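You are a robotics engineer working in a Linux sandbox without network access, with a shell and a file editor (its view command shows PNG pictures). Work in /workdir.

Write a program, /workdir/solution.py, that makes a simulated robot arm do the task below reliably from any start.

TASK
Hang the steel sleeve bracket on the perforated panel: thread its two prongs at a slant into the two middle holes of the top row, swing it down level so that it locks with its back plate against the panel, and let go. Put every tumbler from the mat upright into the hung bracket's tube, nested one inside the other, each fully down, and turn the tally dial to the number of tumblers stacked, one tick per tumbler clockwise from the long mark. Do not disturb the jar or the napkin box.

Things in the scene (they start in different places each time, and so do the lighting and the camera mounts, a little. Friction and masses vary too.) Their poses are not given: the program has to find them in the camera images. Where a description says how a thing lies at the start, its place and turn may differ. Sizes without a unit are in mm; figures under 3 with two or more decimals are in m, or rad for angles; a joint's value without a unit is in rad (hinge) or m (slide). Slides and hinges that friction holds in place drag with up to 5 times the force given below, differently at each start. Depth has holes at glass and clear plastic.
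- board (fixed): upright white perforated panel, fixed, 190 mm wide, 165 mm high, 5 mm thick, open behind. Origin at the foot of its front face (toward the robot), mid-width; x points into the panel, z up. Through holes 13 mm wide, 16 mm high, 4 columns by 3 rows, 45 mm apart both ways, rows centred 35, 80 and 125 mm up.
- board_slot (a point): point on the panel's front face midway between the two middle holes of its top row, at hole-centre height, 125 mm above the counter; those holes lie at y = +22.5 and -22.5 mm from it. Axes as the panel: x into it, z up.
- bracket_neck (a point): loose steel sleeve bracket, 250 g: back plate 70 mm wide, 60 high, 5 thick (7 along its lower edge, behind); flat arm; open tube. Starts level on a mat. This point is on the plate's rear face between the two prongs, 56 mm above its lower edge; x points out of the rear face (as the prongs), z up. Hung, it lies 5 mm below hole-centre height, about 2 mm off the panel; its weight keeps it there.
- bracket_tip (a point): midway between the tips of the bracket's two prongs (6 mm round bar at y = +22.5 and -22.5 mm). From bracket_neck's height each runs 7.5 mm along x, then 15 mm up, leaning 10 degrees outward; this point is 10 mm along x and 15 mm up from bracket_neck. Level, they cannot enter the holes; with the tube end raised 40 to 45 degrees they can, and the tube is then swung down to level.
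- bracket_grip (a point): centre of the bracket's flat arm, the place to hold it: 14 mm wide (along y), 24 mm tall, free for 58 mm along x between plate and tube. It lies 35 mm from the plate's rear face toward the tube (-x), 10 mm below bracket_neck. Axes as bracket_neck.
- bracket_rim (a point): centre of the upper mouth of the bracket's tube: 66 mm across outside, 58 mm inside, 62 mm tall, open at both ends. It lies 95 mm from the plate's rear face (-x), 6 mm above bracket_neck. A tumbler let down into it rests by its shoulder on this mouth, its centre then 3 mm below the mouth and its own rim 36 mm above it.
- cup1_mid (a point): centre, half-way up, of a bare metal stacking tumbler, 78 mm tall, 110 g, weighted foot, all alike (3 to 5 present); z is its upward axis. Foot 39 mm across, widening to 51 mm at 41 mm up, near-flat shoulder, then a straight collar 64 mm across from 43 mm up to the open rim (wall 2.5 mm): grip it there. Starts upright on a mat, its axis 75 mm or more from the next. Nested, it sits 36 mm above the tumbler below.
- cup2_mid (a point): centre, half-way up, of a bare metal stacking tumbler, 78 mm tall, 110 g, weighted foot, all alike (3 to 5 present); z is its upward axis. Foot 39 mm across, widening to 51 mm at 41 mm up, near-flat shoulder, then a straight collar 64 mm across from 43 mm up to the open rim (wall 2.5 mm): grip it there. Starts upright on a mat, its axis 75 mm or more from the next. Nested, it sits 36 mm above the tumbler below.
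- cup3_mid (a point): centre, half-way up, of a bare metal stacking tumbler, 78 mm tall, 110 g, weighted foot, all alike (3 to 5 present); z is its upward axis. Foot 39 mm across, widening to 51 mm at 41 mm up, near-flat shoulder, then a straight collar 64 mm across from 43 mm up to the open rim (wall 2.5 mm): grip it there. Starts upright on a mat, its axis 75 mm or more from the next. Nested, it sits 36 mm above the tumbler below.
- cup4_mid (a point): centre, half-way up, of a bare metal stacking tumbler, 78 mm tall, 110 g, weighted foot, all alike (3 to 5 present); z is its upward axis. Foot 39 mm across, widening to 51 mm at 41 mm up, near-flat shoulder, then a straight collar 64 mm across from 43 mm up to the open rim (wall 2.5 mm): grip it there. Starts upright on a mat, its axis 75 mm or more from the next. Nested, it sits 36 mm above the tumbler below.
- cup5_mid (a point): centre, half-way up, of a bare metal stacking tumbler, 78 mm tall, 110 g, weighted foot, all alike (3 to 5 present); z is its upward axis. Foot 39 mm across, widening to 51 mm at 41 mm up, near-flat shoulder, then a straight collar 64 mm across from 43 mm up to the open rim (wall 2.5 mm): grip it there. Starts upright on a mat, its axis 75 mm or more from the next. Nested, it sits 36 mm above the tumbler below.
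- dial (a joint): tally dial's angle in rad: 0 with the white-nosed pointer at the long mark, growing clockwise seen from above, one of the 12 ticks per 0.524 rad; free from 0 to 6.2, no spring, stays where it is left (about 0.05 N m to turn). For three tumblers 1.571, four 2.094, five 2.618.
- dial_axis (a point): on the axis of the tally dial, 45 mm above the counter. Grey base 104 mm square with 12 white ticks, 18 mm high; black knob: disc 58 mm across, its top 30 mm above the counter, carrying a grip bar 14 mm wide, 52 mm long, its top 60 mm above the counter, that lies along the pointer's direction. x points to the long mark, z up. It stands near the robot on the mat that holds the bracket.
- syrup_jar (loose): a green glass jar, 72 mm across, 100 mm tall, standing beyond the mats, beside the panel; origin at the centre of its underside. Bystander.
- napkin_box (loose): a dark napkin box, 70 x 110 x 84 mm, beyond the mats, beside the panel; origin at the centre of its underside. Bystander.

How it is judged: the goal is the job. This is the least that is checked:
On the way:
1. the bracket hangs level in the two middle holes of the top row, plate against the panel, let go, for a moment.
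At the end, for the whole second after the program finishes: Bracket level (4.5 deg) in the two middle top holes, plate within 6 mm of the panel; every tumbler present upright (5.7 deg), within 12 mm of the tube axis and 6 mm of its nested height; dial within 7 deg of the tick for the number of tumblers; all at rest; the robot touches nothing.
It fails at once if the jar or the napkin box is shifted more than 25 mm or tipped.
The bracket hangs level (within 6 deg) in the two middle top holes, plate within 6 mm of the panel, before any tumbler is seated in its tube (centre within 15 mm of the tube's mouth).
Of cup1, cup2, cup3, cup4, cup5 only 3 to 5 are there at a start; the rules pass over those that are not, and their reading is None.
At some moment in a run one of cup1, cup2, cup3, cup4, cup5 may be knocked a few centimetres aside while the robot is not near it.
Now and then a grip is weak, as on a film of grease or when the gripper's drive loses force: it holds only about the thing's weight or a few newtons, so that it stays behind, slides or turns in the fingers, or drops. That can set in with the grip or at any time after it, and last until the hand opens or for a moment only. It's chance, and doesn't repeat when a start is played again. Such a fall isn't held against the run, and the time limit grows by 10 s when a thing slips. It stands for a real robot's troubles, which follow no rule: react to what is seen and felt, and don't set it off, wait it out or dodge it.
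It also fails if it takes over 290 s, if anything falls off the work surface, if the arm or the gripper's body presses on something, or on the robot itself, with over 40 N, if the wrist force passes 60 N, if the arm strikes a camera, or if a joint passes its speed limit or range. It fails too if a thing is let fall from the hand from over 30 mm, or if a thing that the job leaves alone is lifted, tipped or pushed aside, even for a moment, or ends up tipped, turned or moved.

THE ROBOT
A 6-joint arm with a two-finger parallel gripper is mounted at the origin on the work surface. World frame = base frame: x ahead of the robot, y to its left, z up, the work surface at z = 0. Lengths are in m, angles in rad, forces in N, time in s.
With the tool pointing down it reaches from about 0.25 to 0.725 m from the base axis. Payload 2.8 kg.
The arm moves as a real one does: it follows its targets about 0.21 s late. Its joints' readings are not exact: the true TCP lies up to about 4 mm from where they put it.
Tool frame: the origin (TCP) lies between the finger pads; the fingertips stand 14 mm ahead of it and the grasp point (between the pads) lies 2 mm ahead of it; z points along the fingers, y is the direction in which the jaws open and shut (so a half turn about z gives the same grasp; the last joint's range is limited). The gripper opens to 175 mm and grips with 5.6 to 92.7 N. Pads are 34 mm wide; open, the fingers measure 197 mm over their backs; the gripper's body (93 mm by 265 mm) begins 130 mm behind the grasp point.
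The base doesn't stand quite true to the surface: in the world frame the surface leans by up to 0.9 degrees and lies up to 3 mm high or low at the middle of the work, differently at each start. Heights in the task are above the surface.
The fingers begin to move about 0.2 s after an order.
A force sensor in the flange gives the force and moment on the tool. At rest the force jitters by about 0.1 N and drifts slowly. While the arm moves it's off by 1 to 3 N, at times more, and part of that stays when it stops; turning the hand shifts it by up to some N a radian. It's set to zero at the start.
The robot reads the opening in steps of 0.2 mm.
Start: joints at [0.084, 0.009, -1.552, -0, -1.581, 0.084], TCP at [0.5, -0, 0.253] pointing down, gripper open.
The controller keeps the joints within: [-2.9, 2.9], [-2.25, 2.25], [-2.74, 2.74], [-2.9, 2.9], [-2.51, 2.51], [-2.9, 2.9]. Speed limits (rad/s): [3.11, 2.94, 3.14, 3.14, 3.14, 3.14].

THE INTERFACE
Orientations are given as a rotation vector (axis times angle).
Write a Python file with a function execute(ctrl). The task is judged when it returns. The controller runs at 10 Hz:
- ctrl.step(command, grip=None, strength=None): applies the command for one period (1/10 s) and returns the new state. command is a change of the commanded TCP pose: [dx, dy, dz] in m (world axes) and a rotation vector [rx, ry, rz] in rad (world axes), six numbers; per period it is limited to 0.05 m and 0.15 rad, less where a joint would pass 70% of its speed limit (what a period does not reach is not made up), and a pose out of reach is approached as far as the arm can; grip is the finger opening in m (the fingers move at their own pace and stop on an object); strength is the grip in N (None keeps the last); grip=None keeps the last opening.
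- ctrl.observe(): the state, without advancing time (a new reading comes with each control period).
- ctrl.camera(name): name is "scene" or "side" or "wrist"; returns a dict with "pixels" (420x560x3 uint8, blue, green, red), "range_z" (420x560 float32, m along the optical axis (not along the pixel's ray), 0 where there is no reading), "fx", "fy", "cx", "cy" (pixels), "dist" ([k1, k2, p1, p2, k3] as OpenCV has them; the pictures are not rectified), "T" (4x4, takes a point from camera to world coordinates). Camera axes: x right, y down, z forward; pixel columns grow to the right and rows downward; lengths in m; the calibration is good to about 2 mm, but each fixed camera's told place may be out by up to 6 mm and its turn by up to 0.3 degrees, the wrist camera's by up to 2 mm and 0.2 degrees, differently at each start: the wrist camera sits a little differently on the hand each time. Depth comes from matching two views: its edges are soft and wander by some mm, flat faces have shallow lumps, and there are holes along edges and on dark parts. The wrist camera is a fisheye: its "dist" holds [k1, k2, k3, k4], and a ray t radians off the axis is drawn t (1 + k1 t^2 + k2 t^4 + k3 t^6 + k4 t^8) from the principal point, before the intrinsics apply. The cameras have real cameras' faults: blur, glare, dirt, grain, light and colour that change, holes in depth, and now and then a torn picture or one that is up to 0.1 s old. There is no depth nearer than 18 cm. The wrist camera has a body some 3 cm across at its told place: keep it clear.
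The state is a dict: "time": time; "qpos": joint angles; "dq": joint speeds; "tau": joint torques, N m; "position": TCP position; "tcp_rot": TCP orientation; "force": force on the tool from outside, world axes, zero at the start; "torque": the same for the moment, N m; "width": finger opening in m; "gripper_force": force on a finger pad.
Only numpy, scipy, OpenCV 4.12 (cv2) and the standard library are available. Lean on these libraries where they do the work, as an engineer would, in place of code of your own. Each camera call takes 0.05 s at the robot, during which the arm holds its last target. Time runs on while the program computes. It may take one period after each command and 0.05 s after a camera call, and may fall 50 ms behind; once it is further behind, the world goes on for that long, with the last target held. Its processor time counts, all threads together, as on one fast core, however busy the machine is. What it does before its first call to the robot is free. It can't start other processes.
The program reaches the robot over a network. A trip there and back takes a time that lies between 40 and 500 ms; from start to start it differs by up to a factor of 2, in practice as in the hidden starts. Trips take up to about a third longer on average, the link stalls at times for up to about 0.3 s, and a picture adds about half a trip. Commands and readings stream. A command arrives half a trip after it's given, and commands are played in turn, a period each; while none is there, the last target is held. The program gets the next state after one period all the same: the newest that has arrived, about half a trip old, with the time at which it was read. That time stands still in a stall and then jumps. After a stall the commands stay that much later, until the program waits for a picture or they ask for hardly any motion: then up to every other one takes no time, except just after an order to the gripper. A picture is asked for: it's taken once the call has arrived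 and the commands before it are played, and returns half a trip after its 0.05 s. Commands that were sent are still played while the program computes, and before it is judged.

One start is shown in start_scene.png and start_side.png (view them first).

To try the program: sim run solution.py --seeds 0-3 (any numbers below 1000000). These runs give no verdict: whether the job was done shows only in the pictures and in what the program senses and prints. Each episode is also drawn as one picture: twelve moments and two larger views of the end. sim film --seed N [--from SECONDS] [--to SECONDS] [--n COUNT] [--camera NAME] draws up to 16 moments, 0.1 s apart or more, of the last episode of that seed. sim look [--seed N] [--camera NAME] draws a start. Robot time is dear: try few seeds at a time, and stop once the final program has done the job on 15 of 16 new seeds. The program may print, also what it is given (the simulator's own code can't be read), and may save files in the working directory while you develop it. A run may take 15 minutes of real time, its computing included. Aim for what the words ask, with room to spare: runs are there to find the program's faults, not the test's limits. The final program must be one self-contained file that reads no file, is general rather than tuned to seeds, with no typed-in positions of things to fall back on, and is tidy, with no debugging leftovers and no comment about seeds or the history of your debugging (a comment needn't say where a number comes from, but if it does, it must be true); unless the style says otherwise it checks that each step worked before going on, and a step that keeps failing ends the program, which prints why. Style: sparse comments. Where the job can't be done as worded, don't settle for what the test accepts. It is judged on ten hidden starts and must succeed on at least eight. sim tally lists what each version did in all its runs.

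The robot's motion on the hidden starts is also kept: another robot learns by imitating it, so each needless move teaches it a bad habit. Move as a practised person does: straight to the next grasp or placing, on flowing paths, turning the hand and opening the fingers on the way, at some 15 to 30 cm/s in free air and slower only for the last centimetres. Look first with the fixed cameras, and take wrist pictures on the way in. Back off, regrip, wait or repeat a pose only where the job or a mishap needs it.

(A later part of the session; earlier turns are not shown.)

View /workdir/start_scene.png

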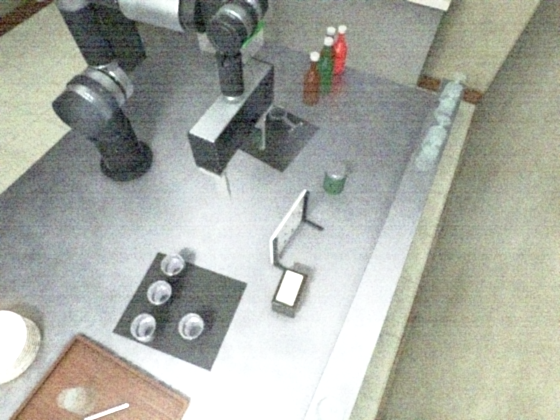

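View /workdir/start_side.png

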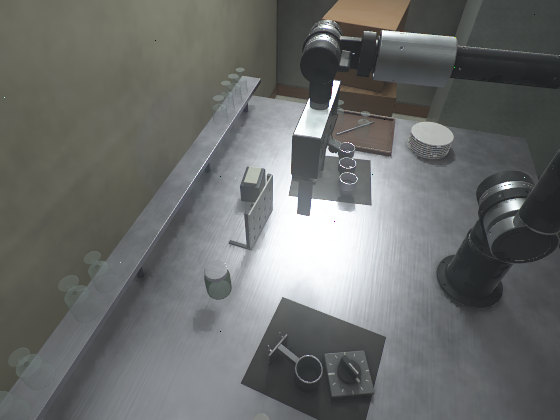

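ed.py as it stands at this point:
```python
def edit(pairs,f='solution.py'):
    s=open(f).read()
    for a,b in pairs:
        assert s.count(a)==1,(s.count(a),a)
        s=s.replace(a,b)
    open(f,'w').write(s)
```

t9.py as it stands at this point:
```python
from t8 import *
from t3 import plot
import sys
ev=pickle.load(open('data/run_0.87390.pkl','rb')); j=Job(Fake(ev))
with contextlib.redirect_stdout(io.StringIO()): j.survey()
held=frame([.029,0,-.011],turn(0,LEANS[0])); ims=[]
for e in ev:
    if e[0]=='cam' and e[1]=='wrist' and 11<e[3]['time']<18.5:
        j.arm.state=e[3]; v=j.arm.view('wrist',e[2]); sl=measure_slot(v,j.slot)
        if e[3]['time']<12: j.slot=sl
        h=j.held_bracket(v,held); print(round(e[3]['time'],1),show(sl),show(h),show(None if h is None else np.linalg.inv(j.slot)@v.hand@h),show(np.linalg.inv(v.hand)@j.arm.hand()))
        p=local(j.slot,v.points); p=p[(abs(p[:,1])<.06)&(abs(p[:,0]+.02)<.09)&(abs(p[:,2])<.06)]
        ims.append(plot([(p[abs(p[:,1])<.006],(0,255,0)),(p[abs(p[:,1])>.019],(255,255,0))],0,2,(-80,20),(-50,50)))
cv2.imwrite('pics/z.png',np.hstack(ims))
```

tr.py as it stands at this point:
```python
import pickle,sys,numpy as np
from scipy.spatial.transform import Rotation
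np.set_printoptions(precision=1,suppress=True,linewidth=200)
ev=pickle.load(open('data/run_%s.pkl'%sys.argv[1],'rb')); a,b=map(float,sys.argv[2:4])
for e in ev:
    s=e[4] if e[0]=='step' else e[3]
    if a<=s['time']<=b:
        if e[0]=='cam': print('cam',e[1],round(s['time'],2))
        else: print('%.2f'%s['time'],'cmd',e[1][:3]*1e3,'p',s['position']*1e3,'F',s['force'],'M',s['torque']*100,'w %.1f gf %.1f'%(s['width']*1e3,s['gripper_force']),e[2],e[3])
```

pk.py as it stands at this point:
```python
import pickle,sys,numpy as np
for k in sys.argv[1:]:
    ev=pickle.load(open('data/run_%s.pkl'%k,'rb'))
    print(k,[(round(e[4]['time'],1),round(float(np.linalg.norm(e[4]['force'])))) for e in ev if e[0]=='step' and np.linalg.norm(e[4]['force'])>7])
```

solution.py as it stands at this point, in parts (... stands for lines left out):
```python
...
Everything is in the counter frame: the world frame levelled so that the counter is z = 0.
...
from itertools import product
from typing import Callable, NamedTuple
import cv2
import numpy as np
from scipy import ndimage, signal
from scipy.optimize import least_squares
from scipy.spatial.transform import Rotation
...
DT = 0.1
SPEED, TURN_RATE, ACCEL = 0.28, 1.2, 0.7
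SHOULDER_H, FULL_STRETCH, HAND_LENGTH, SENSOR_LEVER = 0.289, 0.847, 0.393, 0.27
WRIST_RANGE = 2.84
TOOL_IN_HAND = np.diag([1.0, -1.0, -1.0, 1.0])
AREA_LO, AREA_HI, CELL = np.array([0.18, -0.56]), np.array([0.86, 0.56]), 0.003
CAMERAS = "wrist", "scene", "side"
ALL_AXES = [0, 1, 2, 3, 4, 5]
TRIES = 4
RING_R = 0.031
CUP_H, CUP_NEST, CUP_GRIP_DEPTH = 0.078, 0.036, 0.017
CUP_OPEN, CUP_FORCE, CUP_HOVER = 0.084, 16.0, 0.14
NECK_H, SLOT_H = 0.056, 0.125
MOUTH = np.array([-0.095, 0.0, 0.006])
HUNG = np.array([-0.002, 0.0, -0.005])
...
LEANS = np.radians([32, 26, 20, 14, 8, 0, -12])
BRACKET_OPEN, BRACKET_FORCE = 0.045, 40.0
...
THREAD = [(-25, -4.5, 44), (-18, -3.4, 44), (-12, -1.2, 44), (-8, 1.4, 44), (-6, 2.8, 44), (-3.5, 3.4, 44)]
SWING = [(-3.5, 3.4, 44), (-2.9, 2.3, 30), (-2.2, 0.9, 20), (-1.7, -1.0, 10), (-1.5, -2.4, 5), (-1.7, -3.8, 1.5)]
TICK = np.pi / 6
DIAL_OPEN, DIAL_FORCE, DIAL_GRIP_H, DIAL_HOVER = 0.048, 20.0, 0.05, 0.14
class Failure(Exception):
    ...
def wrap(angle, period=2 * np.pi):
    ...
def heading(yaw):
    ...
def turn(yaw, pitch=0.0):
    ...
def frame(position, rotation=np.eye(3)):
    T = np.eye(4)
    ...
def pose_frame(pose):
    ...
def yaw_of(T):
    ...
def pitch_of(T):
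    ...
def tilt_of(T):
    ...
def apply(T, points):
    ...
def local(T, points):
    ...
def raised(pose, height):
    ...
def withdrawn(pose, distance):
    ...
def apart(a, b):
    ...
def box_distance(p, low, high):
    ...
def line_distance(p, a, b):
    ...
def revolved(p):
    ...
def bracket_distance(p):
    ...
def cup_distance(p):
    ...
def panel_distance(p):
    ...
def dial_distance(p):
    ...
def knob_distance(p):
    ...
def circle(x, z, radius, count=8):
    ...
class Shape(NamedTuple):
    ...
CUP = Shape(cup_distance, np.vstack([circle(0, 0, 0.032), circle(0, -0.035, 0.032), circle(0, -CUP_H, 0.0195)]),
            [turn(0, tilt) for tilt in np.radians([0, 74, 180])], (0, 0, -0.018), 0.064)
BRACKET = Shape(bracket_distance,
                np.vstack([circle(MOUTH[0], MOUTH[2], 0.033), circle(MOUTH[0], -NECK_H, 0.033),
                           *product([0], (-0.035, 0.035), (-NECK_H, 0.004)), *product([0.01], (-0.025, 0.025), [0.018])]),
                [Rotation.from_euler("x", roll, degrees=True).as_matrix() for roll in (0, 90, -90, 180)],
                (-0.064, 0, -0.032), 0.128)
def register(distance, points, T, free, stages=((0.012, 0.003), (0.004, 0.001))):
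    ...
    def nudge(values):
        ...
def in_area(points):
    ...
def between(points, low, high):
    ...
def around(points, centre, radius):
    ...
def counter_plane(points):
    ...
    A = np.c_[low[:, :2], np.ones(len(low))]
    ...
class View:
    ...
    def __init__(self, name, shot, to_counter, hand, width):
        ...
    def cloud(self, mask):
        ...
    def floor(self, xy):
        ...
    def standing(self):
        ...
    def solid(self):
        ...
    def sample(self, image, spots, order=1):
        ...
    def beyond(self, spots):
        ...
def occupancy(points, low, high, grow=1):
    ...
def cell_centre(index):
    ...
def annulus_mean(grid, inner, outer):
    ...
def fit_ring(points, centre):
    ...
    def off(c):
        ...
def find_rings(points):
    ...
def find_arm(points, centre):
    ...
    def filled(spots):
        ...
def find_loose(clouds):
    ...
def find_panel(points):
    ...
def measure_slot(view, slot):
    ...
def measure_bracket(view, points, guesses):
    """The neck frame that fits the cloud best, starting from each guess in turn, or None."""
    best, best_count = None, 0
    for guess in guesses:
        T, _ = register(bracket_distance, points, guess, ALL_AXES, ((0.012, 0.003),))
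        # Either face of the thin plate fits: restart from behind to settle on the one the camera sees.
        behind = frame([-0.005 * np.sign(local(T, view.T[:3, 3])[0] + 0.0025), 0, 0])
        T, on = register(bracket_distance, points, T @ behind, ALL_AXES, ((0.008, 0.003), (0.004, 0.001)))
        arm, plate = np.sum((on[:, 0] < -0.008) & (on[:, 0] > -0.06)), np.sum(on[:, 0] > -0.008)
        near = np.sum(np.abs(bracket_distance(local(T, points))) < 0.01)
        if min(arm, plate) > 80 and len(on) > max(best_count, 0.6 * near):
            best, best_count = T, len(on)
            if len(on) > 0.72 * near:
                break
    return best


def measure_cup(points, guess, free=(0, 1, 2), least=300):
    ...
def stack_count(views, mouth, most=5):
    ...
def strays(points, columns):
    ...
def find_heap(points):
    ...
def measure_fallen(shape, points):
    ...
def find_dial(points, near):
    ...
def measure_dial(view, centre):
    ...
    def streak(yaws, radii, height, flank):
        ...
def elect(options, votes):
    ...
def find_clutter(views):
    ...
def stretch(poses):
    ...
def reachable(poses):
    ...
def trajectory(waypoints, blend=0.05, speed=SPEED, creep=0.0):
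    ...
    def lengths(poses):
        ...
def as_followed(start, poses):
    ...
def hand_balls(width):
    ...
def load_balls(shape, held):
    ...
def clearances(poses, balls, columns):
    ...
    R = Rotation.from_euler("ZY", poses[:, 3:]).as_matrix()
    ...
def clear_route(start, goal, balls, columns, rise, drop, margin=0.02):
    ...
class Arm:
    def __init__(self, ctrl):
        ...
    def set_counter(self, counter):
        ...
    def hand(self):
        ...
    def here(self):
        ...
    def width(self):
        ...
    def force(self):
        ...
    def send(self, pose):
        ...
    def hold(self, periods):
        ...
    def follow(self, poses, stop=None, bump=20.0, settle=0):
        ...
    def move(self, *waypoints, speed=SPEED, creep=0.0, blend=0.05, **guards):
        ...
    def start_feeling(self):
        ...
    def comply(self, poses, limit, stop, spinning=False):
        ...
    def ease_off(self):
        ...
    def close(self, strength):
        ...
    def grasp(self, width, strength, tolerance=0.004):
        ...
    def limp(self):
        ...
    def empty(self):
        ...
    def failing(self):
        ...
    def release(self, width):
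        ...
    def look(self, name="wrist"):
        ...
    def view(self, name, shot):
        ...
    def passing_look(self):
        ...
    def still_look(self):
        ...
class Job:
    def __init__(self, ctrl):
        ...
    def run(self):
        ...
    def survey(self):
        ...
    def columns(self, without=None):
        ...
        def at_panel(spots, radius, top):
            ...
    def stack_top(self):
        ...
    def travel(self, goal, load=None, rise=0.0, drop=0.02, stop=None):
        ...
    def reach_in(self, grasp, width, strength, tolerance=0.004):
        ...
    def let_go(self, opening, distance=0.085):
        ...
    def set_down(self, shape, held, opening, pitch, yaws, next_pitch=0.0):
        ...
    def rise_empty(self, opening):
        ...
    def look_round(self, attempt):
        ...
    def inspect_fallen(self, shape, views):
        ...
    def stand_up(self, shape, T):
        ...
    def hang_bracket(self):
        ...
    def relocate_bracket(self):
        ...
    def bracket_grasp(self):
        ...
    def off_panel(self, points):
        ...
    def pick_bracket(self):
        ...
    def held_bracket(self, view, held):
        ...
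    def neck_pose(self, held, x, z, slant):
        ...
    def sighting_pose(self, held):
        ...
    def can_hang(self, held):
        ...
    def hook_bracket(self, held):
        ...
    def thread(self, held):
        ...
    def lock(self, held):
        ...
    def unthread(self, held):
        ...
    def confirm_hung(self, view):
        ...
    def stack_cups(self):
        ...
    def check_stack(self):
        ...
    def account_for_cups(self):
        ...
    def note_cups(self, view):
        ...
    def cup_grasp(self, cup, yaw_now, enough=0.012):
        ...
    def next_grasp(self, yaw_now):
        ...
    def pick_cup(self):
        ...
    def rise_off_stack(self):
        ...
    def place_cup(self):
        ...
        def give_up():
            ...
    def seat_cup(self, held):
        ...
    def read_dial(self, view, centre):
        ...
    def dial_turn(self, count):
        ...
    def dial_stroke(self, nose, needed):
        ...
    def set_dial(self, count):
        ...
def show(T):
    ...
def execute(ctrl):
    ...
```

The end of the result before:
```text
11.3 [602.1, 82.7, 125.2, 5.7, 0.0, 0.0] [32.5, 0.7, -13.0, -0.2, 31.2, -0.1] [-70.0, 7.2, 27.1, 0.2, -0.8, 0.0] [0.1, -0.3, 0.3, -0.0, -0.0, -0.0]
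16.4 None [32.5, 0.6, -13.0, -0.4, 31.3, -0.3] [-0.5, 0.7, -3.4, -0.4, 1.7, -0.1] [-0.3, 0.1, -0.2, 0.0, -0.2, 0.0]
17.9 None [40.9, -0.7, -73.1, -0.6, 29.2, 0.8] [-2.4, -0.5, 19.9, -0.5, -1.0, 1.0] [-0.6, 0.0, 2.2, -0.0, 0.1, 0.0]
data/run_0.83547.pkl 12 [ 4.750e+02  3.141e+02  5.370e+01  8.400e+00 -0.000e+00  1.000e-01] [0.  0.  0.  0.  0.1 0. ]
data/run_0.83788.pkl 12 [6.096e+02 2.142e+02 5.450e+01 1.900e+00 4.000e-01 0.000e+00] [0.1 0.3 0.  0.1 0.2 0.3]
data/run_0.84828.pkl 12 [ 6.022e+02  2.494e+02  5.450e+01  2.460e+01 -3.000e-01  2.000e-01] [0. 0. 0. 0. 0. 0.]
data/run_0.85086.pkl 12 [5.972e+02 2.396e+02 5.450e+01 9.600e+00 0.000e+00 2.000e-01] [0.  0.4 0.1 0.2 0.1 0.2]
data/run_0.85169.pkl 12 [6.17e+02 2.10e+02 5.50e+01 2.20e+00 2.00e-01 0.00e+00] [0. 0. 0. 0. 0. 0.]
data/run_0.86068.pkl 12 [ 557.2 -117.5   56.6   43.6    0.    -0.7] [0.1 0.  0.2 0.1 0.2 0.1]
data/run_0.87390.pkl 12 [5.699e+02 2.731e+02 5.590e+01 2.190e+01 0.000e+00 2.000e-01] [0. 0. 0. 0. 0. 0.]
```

```bash
cd /workdir; python3 - <<'E'
from ed import edit
edit([
("""        arm, plate = np.sum((on[:, 0] < -0.008)""","""        toward = local(T, view.T[:3, 3]) - on
        on = on[bracket_distance(on + 0.008 * toward / np.linalg.norm(toward, axis=1, keepdims=True)) > -0.001]
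        arm, plate = np.sum((on[:, 0] < -0.008)"""),
])
E
python3 t9.py; (cat solution.py; echo "PLAN={3:19,5:22}"; cat inj.py logw.py) > dev.py; sim run dev.py --seeds 9-11 | grep -v -E 'seated|sync'
```

```text
11.3 [602.1, 82.7, 125.2, 5.7, 0.0, 0.0] [32.5, 0.7, -13.0, -0.2, 31.2, -0.1] [-70.0, 7.2, 27.1, 0.2, -0.8, 0.0] [0.1, -0.3, 0.3, -0.0, -0.0, -0.0]
16.4 None [32.5, 0.6, -13.0, -0.4, 31.3, -0.3] [-0.5, 0.7, -3.4, -0.4, 1.7, -0.1] [-0.3, 0.1, -0.2, 0.0, -0.2, 0.0]
17.9 None None None [-0.6, 0.0, 2.2, -0.0, 0.1, 0.0]
seed 9: ran (70.76 s, 0.96 s of it while the program computed)
  peaks (forces smoothed over 0.04 s; joint_speed as a share of its limit): {'wrist_N': 8.71, 'joint_speed': 0.69}
  printed:
    DIAL [ 0.3432 -0.2698] [ 34.5 123.7] [ 43.  -5. -14.   0.] [-37.  -1.]
    DIAL [ 0.3342 -0.2682] [ 33.5 -51. ] [15. -0.  5. -5.] [ 1. 33.]
    SURVEY [504.6, -193.3, 56.0, 26.0, 0.0, 0.0] [658.8, 62.0, 125.0, -6.8, 0.0, 0.0] [[0.542, 0.306], [0.539, 0.214], [0.431, 0.358], [0.408, 0.178]]
    LEAN [4. 4. 4. 4. 4. 4. 4.]
    LEAN [4. 4. 4. 4. 4. 4. 4.]
    HELD [28.4, -0.5, -11.0, 0.3, 32.1, -0.1] 39.99214589595795 True
    SLOT [656.9, 62.2, 124.2, -6.7, 0.0, 0.0]
    LOCK [-2.1, 0.2, -4.0, -0.3, 2.0, 0.2]
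    HUNG [-1.7, 0.3, -5.0, -0.4, 0.1, 0.1]
    CUP 14.2 [ 0.539  0.214  0.14  -0.727  0.   ] [537.2, 215.6, 78.4, 0.0, 0.0, 0.0] -0.73 0.006
    PLACE [-0.1, -0.3, 16.4, 0.0, -0.4, 0.0] None 0 0.06396
    CUP 20.1 [ 0.408  0.178  0.14  -0.116  0.   ] [413.2, 173.0, 79.1, 0.0, 0.0, 0.0] -0.12 0.006
    INJECT 3 22.7917 [0.48368242 0.13026442 0.21959738]
    RECOUNT 2 [array([0.54296751, 0.30599696]), array([0.42553033, 0.36665552])]
    CUP 26.7 [ 0.543  0.306  0.14  -0.116  0.   ] [541.9, 307.9, 78.5, 0.0, 0.0, 0.0] -0.12 0.006
    PLACE [-0.3, -0.3, 15.8, -0.0, -0.1, 0.0] [-0.8 -0.9 -0.1] 2 0.064272
    CUP 33.6 [ 0.426  0.367  0.14  -0.116  0.   ] [429.2, 360.6, 78.3, 0.0, 0.0, 0.0] -0.12 0.006
    INJECT 5 36.45 [0.50603051 0.20162155 0.25883823]
    CUP 39.8 [ 0.696 -0.11   0.14  -1.076  0.   ] [698.0, -110.8, 83.6, 0.0, 0.0, 0.0] -1.6 -0.0008
    CUP 44.5 [ 6.960e-01 -1.100e-01  1.400e-01 -1.077e+00  1.000e-03] [697.2, -112.1, 84.1, 0.0, 0.0, 0.0] -1.6 -0.0011
    CUP 49.1 [ 0.696 -0.109  0.14  -1.076  0.   ] [696.5, -112.0, 84.0, 0.0, 0.0, 0.0] -1.6 -0.0017
    CUP 53.7 [ 0.696 -0.11   0.14  -1.076 -0.   ] [696.1, -112.3, 84.1, 0.0, 0.0, 0.0] -1.6 -0.002
    CUP 58.0 [ 0.696 -0.11   0.14  -1.076  0.   ] [695.6, -112.4, 84.1, 0.0, 0.0, 0.0] -1.6 -0.0024
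    CUP 62.1 [ 0.696 -0.11   0.14  -1.076  0.   ] [695.3, -112.4, 85.4, 0.0, 0.0, 0.0] -1.6 -0.0027
    CUP 66.3 [ 0.696 -0.11   0.14  -1.076  0.   ] [695.0, -112.4, 84.3, 0.0, 0.0, 0.0] -1.6 -0.0029
    stopped: a tumbler could not be stacked
    log 0.85331
seed 10: ran (52.32 s, 0.61 s of it while the program computed)
  peaks (forces smoothed over 0.04 s; joint_speed as a share of its limit): {'wrist_N': 21.19, 'joint_speed': 0.5}
  printed:
    DIAL [0.4034 0.2332] [ 5.5 95.6] [63. -1.  2.  0.] [94. -2.]
    DIAL [0.408  0.2292] [  5.  -86.1] [ 12.   0.  -2. -11.] [2. 0.]
    SURVEY [587.5, 211.7, 56.0, -12.0, 0.0, 0.0] [611.3, 59.4, 125.0, -4.1, 0.0, 0.0] [[0.546, -0.112], [0.578, -0.191], [0.413, -0.136], [0.503, -0.289]]
    LEAN [4. 4. 4. 4. 4. 4. 4.]
    LEAN [4. 4. 4. 4. 4. 4. 4.]
    HELD [29.1, 2.2, -10.9, 0.6, 32.1, 0.2] 39.944554567337036 True
    SLOT [610.9, 59.9, 124.3, -4.1, 0.0, 0.0]
    LOCK [-2.1, -0.8, -3.7, 0.4, 1.8, -0.3]
    HUNG [-2.0, -1.4, -4.9, -0.5, -0.2, 0.3]
    CUP 13.8 [ 0.546 -0.112  0.14  -0.42   0.   ] [546.1, -114.3, 79.4, 0.0, 0.0, 0.0] -0.42 0.006
    PLACE [-1.5, 1.5, 16.8, 0.0, -3.7, -0.0] None 0 0.063336
    CUP 20.0 [ 0.413 -0.136  0.14  -0.071  0.   ] [453.4, -144.8, 80.2, 0.0, 0.0, 0.0] -0.07 0.006
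    INJECT 3 22.9667 [ 0.48899743 -0.03744101  0.21566828]
    PLACE [-0.3, 3.9, -36.1, 0.0, 0.2, 0.0] [7.8 2.4 8.2] 1 0.056316
    CUP 26.3 [ 0.576 -0.193  0.14  -0.071  0.   ] [577.1, -194.0, 79.5, 0.0, 0.0, 0.0] -0.07 0.006
    CUP 30.4 [ 0.578 -0.188  0.14  -0.071  0.   ] [577.2, -189.2, 79.8, 0.0, 0.0, 0.0] -0.07 0.006
    INJECT 5 33.3083 [ 0.53467864 -0.0065794   0.27115311]
    PLACE [-0.6, 3.4, -17.4, -0.0, 6.1, -0.0] [11.7 -3.8  6.5] 2 0.068328
    CUP 37.1 [ 0.504 -0.29   0.14  -0.071  0.   ] [502.6, -292.0, 80.1, 0.0, 0.0, 0.0] -0.07 0.006
    PLACE [-1.0, 1.6, 16.1, -0.0, -3.4, -0.0] [-1.7  0.1 -0.1] 1 0.06349199999999999
    COUNT 4 4 4 []
    DIAL [0.4094 0.2247] [ 6.  97.4] [72. 37. -2. 26.] [157. -12.]
    TURN [ 97.42483828 148.57516172] 109.64775
    DIAL [0.4066 0.2275] [   5.  -114.6] [34.  1.  0. -7.] [110.  -2.]
    TURN [-114.62600378   -0.37399622] 119.7224349975586
    done: 4 tumblers stacked and tallied
    log 0.84915
seed 11: ran (63.4 s, 0.78 s of it while the program computed)
  peaks (forces smoothed over 0.04 s; joint_speed as a share of its limit): {'wrist_N': 20.96, 'joint_speed': 0.52}
  printed:
    DIAL [ 0.4413 -0.1391] [  7.  107.6] [29.  2.  1.  0.] [-93.  -2.]
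    DIAL [ 0.4298 -0.1415] [  7.  -80.8] [7. 5. 5. 2.] [-1.  7.]
    DIAL [ 0.4367 -0.142 ] [ 7.  94.4] [ 70. -11.  -7.  15.] [ 92. -18.]
    SURVEY [608.2, -172.9, 56.0, -26.0, 0.0, 0.0] [688.9, -77.8, 125.0, -8.5, 0.0, 0.0] [[0.553, 0.314], [0.444, 0.367], [0.446, 0.268], [0.462, 0.449]]
    LEAN [4. 4. 4. 4. 4. 4. 1.]
    LEAN [4. 4. 4. 4. 4. 4. 0.]
    HELD [27.4, -0.6, -11.5, 0.1, 30.9, -0.0] 39.99995291233063 True
    SLOT [688.5, -77.7, 124.3, -8.4, 0.0, 0.0]
    LOCK [-2.6, 0.4, -4.1, 0.2, 1.9, -0.2]
    HUNG [-2.2, 0.2, -5.0, -0.0, -0.3, -0.1]
    DIAL [ 0.4371 -0.1387] [ 7.  93.3] [82. 38. -1.  9.] [139.  -7.]
    TURN [ 93.32096211 153.67903789] 145.16895
    DIAL [ 0.439  -0.1394] [   6.  -113.2] [65.  1.  0. -2.] [152.  -7.]
    TURN [-113.24292104   -0.75707896] 161.9857177734375
    CUP 22.0 [ 0.446  0.268  0.14  -0.147  0.   ] [444.1, 269.8, 79.7, 0.0, 0.0, 0.0] -0.15 0.006
    SETDOWN [ 0.444  0.27   0.063 -0.147  0.   ] True
    CUP 26.8 [ 0.445  0.27   0.14  -0.06   0.   ] [443.5, 270.2, 79.3, 0.0, 0.0, 0.0] -0.06 0.006
    PLACE [-0.1, -0.6, 16.0, -0.0, -0.1, 0.0] None 0 0.063336
    CUP 34.0 [ 0.551  0.315  0.14  -0.147  0.   ] [551.8, 315.5, 79.1, 0.0, 0.0, 0.0] -0.15 0.006
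    INJECT 5 36.9583 [0.57213795 0.1177348  0.20703633]
    CUP 39.7 [ 0.583  0.015  0.14  -0.845  0.   ] [582.2, 17.7, 77.3, 0.0, 0.0, 0.0] -0.85 0.006
    PLACE [-0.3, -0.5, 15.5, 0.0, -0.1, -0.0] [-0.9 -0.6 -1.2] 1 0.06473999999999999
    CUP 46.9 [ 0.443  0.368  0.14  -0.147  0.   ] [441.9, 369.1, 79.6, 0.0, 0.0, 0.0] -0.15 0.006
    PLACE [0.7, -0.5, 13.5, 0.0, 0.2, -0.0] [-1.7 -1.2 -1. ] 2 0.06473999999999999
    CUP 55.4 [ 0.511  0.463  0.14  -0.671  0.   ] [510.5, 465.3, 79.2, 0.0, 0.0, 0.0] -0.67 0.006
    PLACE [0.2, -0.6, 13.3, 0.0, 0.3, 0.0] [-1.7 -1.3 -0.1] 3 0.063648
    COUNT 4 4 4 []
    done: 4 tumblers stacked and tallied
    log 0.82373
seed 9 drawn, picture: /workdir/pics/film_20_9.png
seed 10 drawn, picture: /workdir/pics/film_20_10.png
seed 11 drawn, picture: /workdir/pics/film_20_11.png
3 run
```

View /workdir/pics/film_20_9.png

View /workdir/pics/film_20_10.png

```bash
cd /workdir; python3 tr.py 0.85331 41 44.6 | cut -c1-120; python3 tr.py 0.82373 23 25 | cut -c1-120;  python3 pk.py 0.84915 0.82373 | cut -c1-900
```

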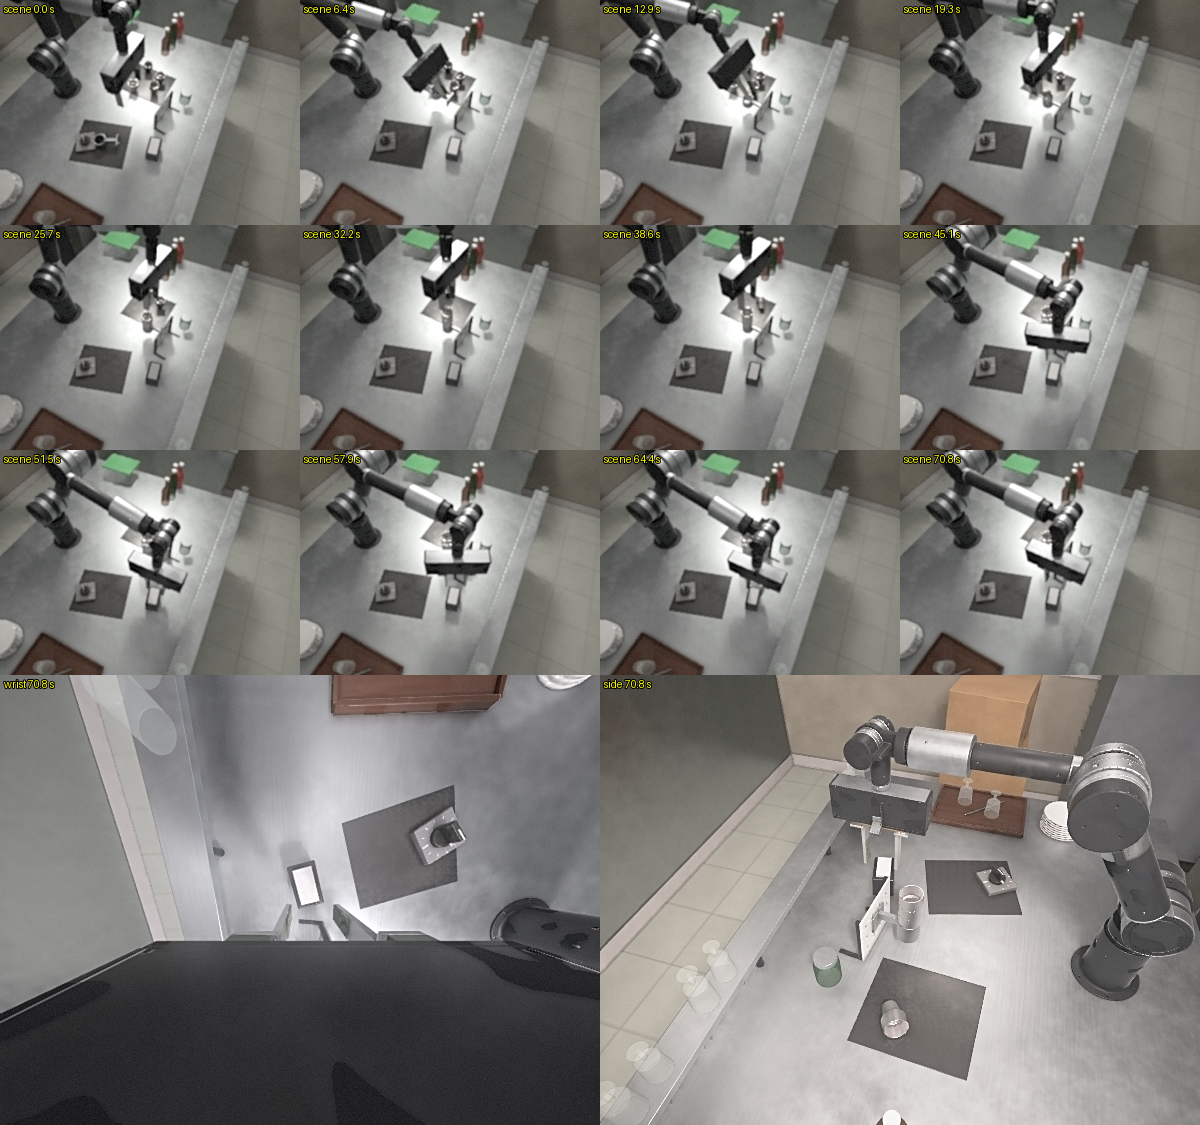

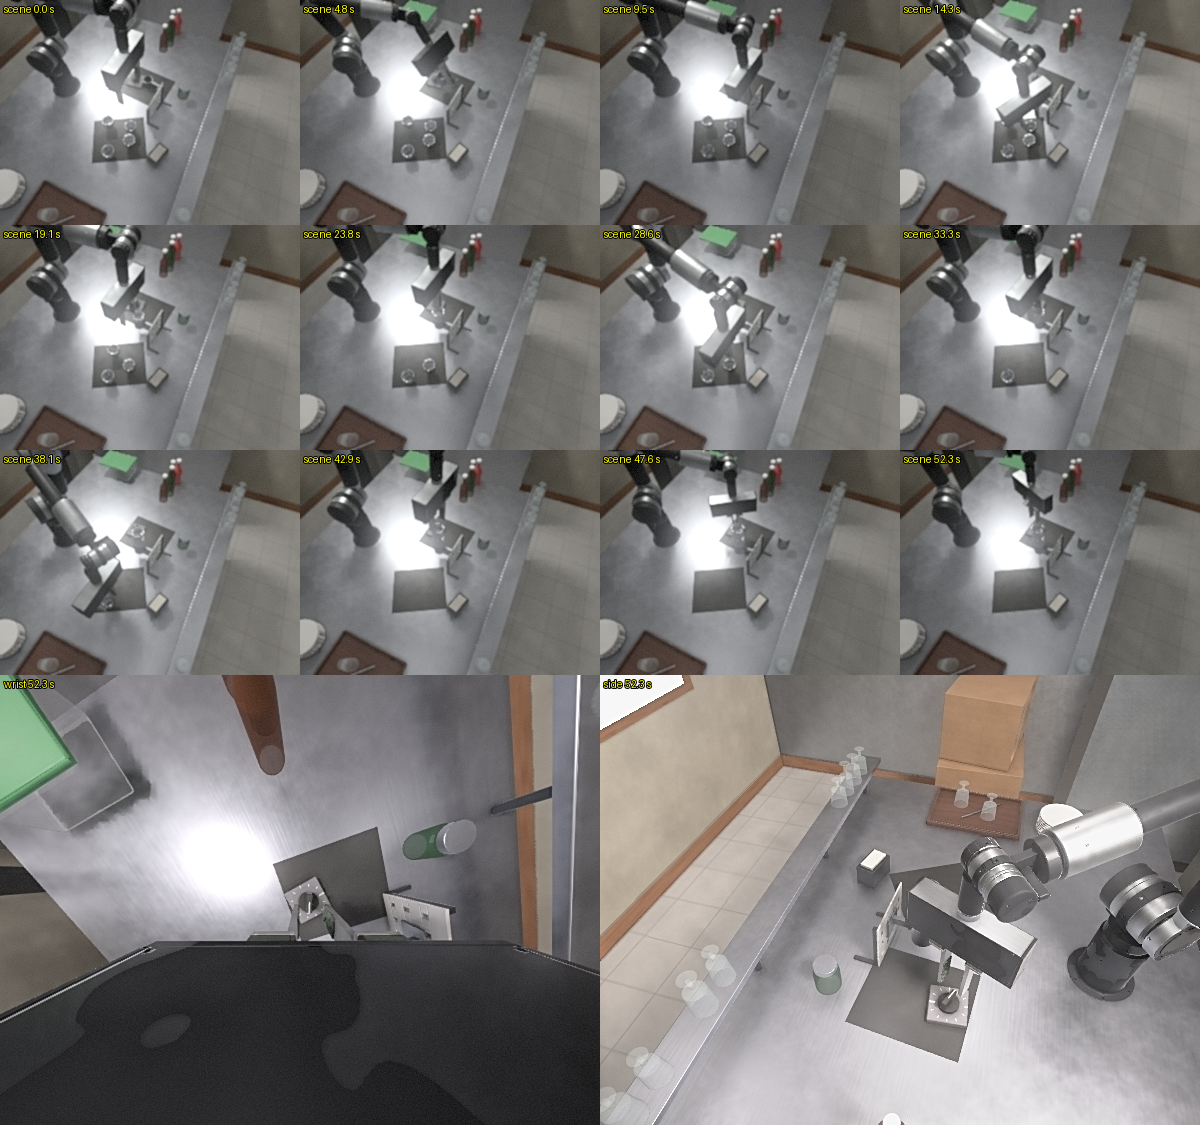

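```text
41.00 cmd [ -0.1  -0.1 -15.7] p [ 699.3 -110.3  123.8] F [-3.6 -1.9  0.9] M [ 1.9 -3.8  2.6] w 83.9 gf 0.0 0.084 16.0
41.09 cmd [ -0.1  -0.1 -13.6] p [ 699.3 -110.4  117.2] F [-2.8 -1.5  1.3] M [ 2.5 -3.4  1.3] w 83.9 gf 0.0 0.084 16.0
41.19 cmd [-0.1 -0.  -7.8] p [ 699.  -110.4  105.4] F [-3.6 -1.6  0.5] M [ 1.6 -3.3  2.3] w 83.9 gf 0.0 0.084 16.0
41.29 cmd [-0.  -0.  -4.6] p [ 698.3 -110.5   92. ] F [-3.1 -1.5  0. ] M [ 1.9 -2.9  2.8] w 83.9 gf 0.0 0.084 16.0
41.40 cmd [-0.  -0.  -3.8] p [ 697.8 -110.5   80.4] F [-2.9 -0.7 -1. ] M [ 1.3 -2.4  1.4] w 83.9 gf 0.0 0.084 16.0
41.50 cmd [0. 0. 0.] p [ 698.  -110.5   73.7] F [-2.9 -2.1 -0.5] M [ 1.5 -3.6  1.6] w 83.9 gf 0.0 0.0 16.0
41.60 cmd [0. 0. 0.] p [ 698.2 -110.6   69.4] F [-3.2 -2.3 -0.5] M [ 1.4 -3.5  2.2] w 83.9 gf 0.0 0.0 16.0
41.70 cmd [0. 0. 0.] p [ 698.3 -110.6   67.3] F [-3.1 -2.  -0.4] M [ 1.9 -3.6  1.4] w 81.1 gf 0.0 0.0 16.0
41.80 cmd [0. 0. 0.] p [ 698.6 -110.7   67. ] F [-3.9 -1.2  4.5] M [-3.   2.2 -1. ] w 74.6 gf 15.4 0.0 16.0
41.88 cmd [0. 0. 0.] p [ 698.6 -110.7   66.9] F [-4.8 -0.9  7.1] M [ 6.4 29.4 -2.8] w 74.6 gf 15.4 0.0 16.0
41.99 cmd [0. 0. 0.] p [ 698.6 -110.7   66.9] F [-5.1 -0.7  7.5] M [ 8.1 39.4 -2.6] w 74.6 gf 15.4 0.084 16.0
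42.09 cmd [0. 0. 0.] p [ 698.6 -110.7   66.9] F [-5.4 -0.8  7.6] M [ 9.4 42.5 -3.6] w 74.6 gf 15.4 0.084 16.0
42.19 cmd [0. 0. 0.] p [ 698.7 -110.7   66.8] F [-3.6 -1.5 -0.1] M [ 2.1 -3.2  3.4] w 76.3 gf 0.0 0.084 16.0
42.30 cmd [0. 0. 0.] p [ 698.4 -110.7   66. ] F [-3.1 -1.6 -0.3] M [ 1.8 -1.5  2.7] w 83.1 gf 0.0 0.084 16.0
42.39 cmd [0.  0.  4.6] p [ 698.3 -110.6   65.7] F [-3.1 -1.6 -0.3] M [ 1.2 -3.4  2.6] w 83.9 gf 0.0 0.084 16.0
42.49 cmd [ 0.1  0.  10.6] p [ 698.3 -110.6   65.7] F [-3.3 -1.7 -0.1] M [ 1.6 -3.3  2.2] w 83.9 gf 0.0 0.084 16.0
42.59 cmd [ 0.1  0.1 16.7] p [ 698.  -110.6   65.9] F [-3.7 -1.6 -1.4] M [ 0.9 -7.3  2.3] w 83.9 gf 0.0 0.084 16.0
42.70 cmd [ 0.1  0.1 21.2] p [ 696.6 -110.5   71.7] F [-3.2 -1.4 -2.7] M [ 0.4 -0.8  2.9] w 83.9 gf 0.0 0.084 16.0
42.80 cmd [ 0.1  0.1 16.7] p [ 697.4 -110.6   85.9] F [-2.7 -1.6 -1.5] M [ 0.6 -3.1  1.8] w 83.9 gf 0.0 0.084 16.0
42.89 cmd [ 0.1  0.  10.6] p [ 698.7 -110.7  103.5] F [-1.7 -2.2 -1.4] M [ 0.3 -3.   1. ] w 83.9 gf 0.0 0.084 16.0
43.00 cmd [0.  0.  4.6] p [ 699.7 -110.8  123. ] F [-3.9 -1.1  0.4] M [ 0.1 -3.2  2.8] w 83.9 gf 0.0 0.084 16.0
43.10 cmd [-0.1  0.  -0.3] p [ 699.7 -110.8  136.6] F [-3.2 -2.6 -0.5] M [ 0.7 -2.3  2.1] w 83.9 gf 0.0 0.084 16.0
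43.20 cmd [-0.2  0.1 -0.8] p [ 699.5 -110.8  144.7] F [-2.9 -2.1  0. ] M [ 0.5 -2.5  2.6] w 83.9 gf 0.0 0.084 16.0
43.29 cmd [-0.3  0.1 -1.2] p [ 699.1 -110.8  147.7] F [-3.2 -1.2 -0.1] M [-0.1 -1.8  2.3] w 83.9 gf 0.0 0.084 16.0
43.39 cmd [-0.4  0.2 -1.6] p [ 698.6 -110.7  148.4] F [-3.4 -1.5 -0.8] M [ 0.7 -1.7  1.2] w 83.9 gf 0.0 0.084 16.0
43.49 cmd [-0.4  0.2 -1.7] p [ 698.6 -110.7  148.8] F [-3.7 -1.6 -1.2] M [ 0.2 -2.3  2.1] w 83.9 gf 0.0 0.084 16.0
43.59 cmd [-0.3  0.1 -1.4] p [ 698.3 -110.7  148.9] F [-3.2 -1.8 -0.9] M [ 1.  -4.7  1.8] w 83.9 gf 0.0 0.084 16.0
43.70 cmd [-0.2  0.1 -1.1] p [ 697.  -110.5  147.5] F [-2.5 -2.2 -0.2] M [ 1.3 -1.8  2.6] w 83.9 gf 0.0 0.084 16.0
43.80 cmd [-0.1  0.  -1.8] p [ 696.6 -110.5  146. ] F [-2.7 -1.9 -0.9] M [ 1.4 -3.1  3.3] w 83.9 gf 0.0 0.084 16.0
cam wrist 43.94
44.04 cmd [0. 0. 0.] p [ 696.2 -110.5  142.8] F [-1.5 -1.8 -0.4] M [ 1.  -1.9  1.8] w 83.9 gf 0.0 0.084 16.0
44.14 cmd [0. 0. 0.] p [ 696.4 -110.5  141.9] F [-2.2 -2.3 -0.8] M [ 1.3 -3.1  2.9] w 83.9 gf 0.0 0.084 16.0
44.24 cmd [0. 0. 0.] p [ 696.5 -110.5  141.3] F [-2.2 -2.1 -0.8] M [ 0.4 -3.2  3.2] w 83.9 gf 0.0 0.084 16.0
44.34 cmd [0. 0. 0.] p [ 696.6 -110.5  141.1] F [-2.2 -2.  -0.7] M [-0.9 -2.3  3. ] w 83.9 gf 0.0 0.084 16.0
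cam wrist 44.5
23.08 cmd [0. 0. 0.] p [443.  270.6  62.8] F [ 0.6 -0.4  0.3] M [ 1.4 -0.  -1.1] w 83.9 gf 0.0 0.0 16.0
23.19 cmd [0. 0. 0.] p [443.1 270.6  58.9] F [-0.2 -0.6  0.4] M [ 1.3  0.8 -0. ] w 83.9 gf 0.0 0.0 16.0
23.28 cmd [0. 0. 0.] p [443.2 270.7  57.6] F [-0.3 -0.4 -0. ] M [ 1.9  1.2 -0.3] w 75.5 gf 0.0 0.0 16.0
23.38 cmd [0. 0. 0.] p [443.3 270.7  57.3] F [-1.2 -0.5  4.8] M [-13.2  22.6   0.3] w 64.6 gf 16.0 0.0 16.0
23.48 cmd [0. 0. 0.] p [443.5 270.9  57.3] F [-0.9 -0.3  4.9] M [-18.1  20.2  -0. ] w 64.6 gf 16.0 0.0 16.0
23.58 cmd [-0.   0.   4.8] p [443.5 270.9  56.9] F [-0.4  0.4  0.9] M [ 9.9 -2.5 -0. ] w 62.2 gf 8.1 0.0 16.0
23.68 cmd [-0.1  0.1 11.2] p [443.3 270.8  56.4] F [-0.5  0.4  1.1] M [10.  -1.1  0.1] w 62.2 gf 6.4 0.0 16.0
23.79 cmd [-0.1  0.1 -3.5] p [443.3 270.7  56.4] F [-0.2  0.5  0.5] M [ 9.1 -2.   0.2] w 62.2 gf 6.4 0.0 16.0
23.89 cmd [-0.1  0.1 -4.3] p [441.4 269.4  58.3] F [-0.9 -0.4 -1.1] M [-3.6  8.2 -0.3] w 62.2 gf 6.4 0.0 16.0
23.99 cmd [-0.1  0.1 -4.3] p [442.3 270.   64.4] F [-0.   0.3  0.4] M [1.1 0.3 0.2] w 62.2 gf 6.4 0.0 16.0
24.08 cmd [-0.1  0.1 -3.5] p [443.2 270.7  66.5] F [-0.7 -0.2  0.1] M [ 4.4  0.8 -0. ] w 62.2 gf 6.4 0.0 16.0
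24.18 cmd [0. 0. 0.] p [443.2 270.7  66.5] F [-1.2 -0.8  0.2] M [-10.   12.8  -0.2] w 62.2 gf 6.4 0.0 16.0
24.29 cmd [0. 0. 0.] p [444.2 271.6  64.2] F [-0.9 -0.8  1.5] M [-2.9 -1.3 -0.2] w 62.2 gf 6.4 0.0 16.0
24.39 cmd [0. 0. 0.] p [443.5 271.4  60.3] F [-0.3  0.4  0.4] M [11.8 -1.4  0. ] w 62.2 gf 6.4 0.084 16.0
24.49 cmd [0. 0. 0.] p [443.  271.2  58.1] F [-0.5  0.3  1.6] M [11.5 -1.8  0.2] w 62.2 gf 6.4 0.084 16.0
24.58 cmd [0. 0. 0.] p [442.9 271.2  57.5] F [-0.4 -0.1  0.9] M [ 6.8  0.2 -0.3] w 62.2 gf 6.4 0.084 16.0
24.69 cmd [0. 0. 0.] p [442.9 271.2  57.1] F [-0.9 -0.3  0.6] M [ 1.8  0.7 -0. ] w 72.5 gf 0.0 0.084 16.0
24.79 cmd [-0.   0.   4.6] p [442.8 271.2  56.9] F [-0.7 -0.3  0.6] M [ 1.6  1.4 -0.2] w 82.5 gf 0.0 0.084 16.0
24.89 cmd [-0.1  0.1 10.6] p [442.8 271.2  56.8] F [-0.8 -0.5  0.1] M [ 1.4  1.7 -0. ] w 83.8 gf 0.0 0.084 16.0
24.98 cmd [-0.1  0.1 16.7] p [442.8 271.2  56.8] F [-0.5 -0.4  0.3] M [ 1.5  1.5 -0.3] w 83.9 gf 0.0 0.084 16.0
0.84915 [(21.8, 8), (21.9, 8), (22.0, 8), (27.9, 7), (28.0, 7), (31.8, 7), (38.4, 7), (38.5, 7), (38.6, 7), (46.6, 20), (46.7, 21), (46.8, 21), (46.9, 21), (47.0, 20), (47.1, 20), (47.2, 15), (47.3, 8), (47.5, 7), (47.6, 10), (47.7, 10), (47.8, 10), (47.9, 10), (48.0, 10), (48.0, 10), (48.2, 9), (48.3, 9), (48.4, 9), (48.5, 7), (48.7, 8), (48.8, 7)]
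0.82373 [(15.5, 11), (15.6, 11), (15.7, 11), (15.8, 12), (15.9, 12), (16.1, 13), (16.1, 13), (16.2, 12), (16.4, 12), (16.4, 11), (16.6, 11), (16.6, 11), (16.8, 10), (16.9, 10), (16.9, 10), (17.1, 10), (17.1, 10), (17.2, 7), (17.3, 7), (17.4, 8), (17.6, 9), (17.6, 11), (17.8, 14), (17.8, 18), (17.9, 20), (18.0, 21), (18.1, 15), (18.5, 9), (18.5, 9), (28.3, 9), (28.4, 8), (35.6, 7), (35.7, 7), (41.1, 8), (41.2, 8), (41.3, 8), (48.4, 7), (48.5, 7), (56.8, 7), (56.9, 8), (57.0, 8)]
```

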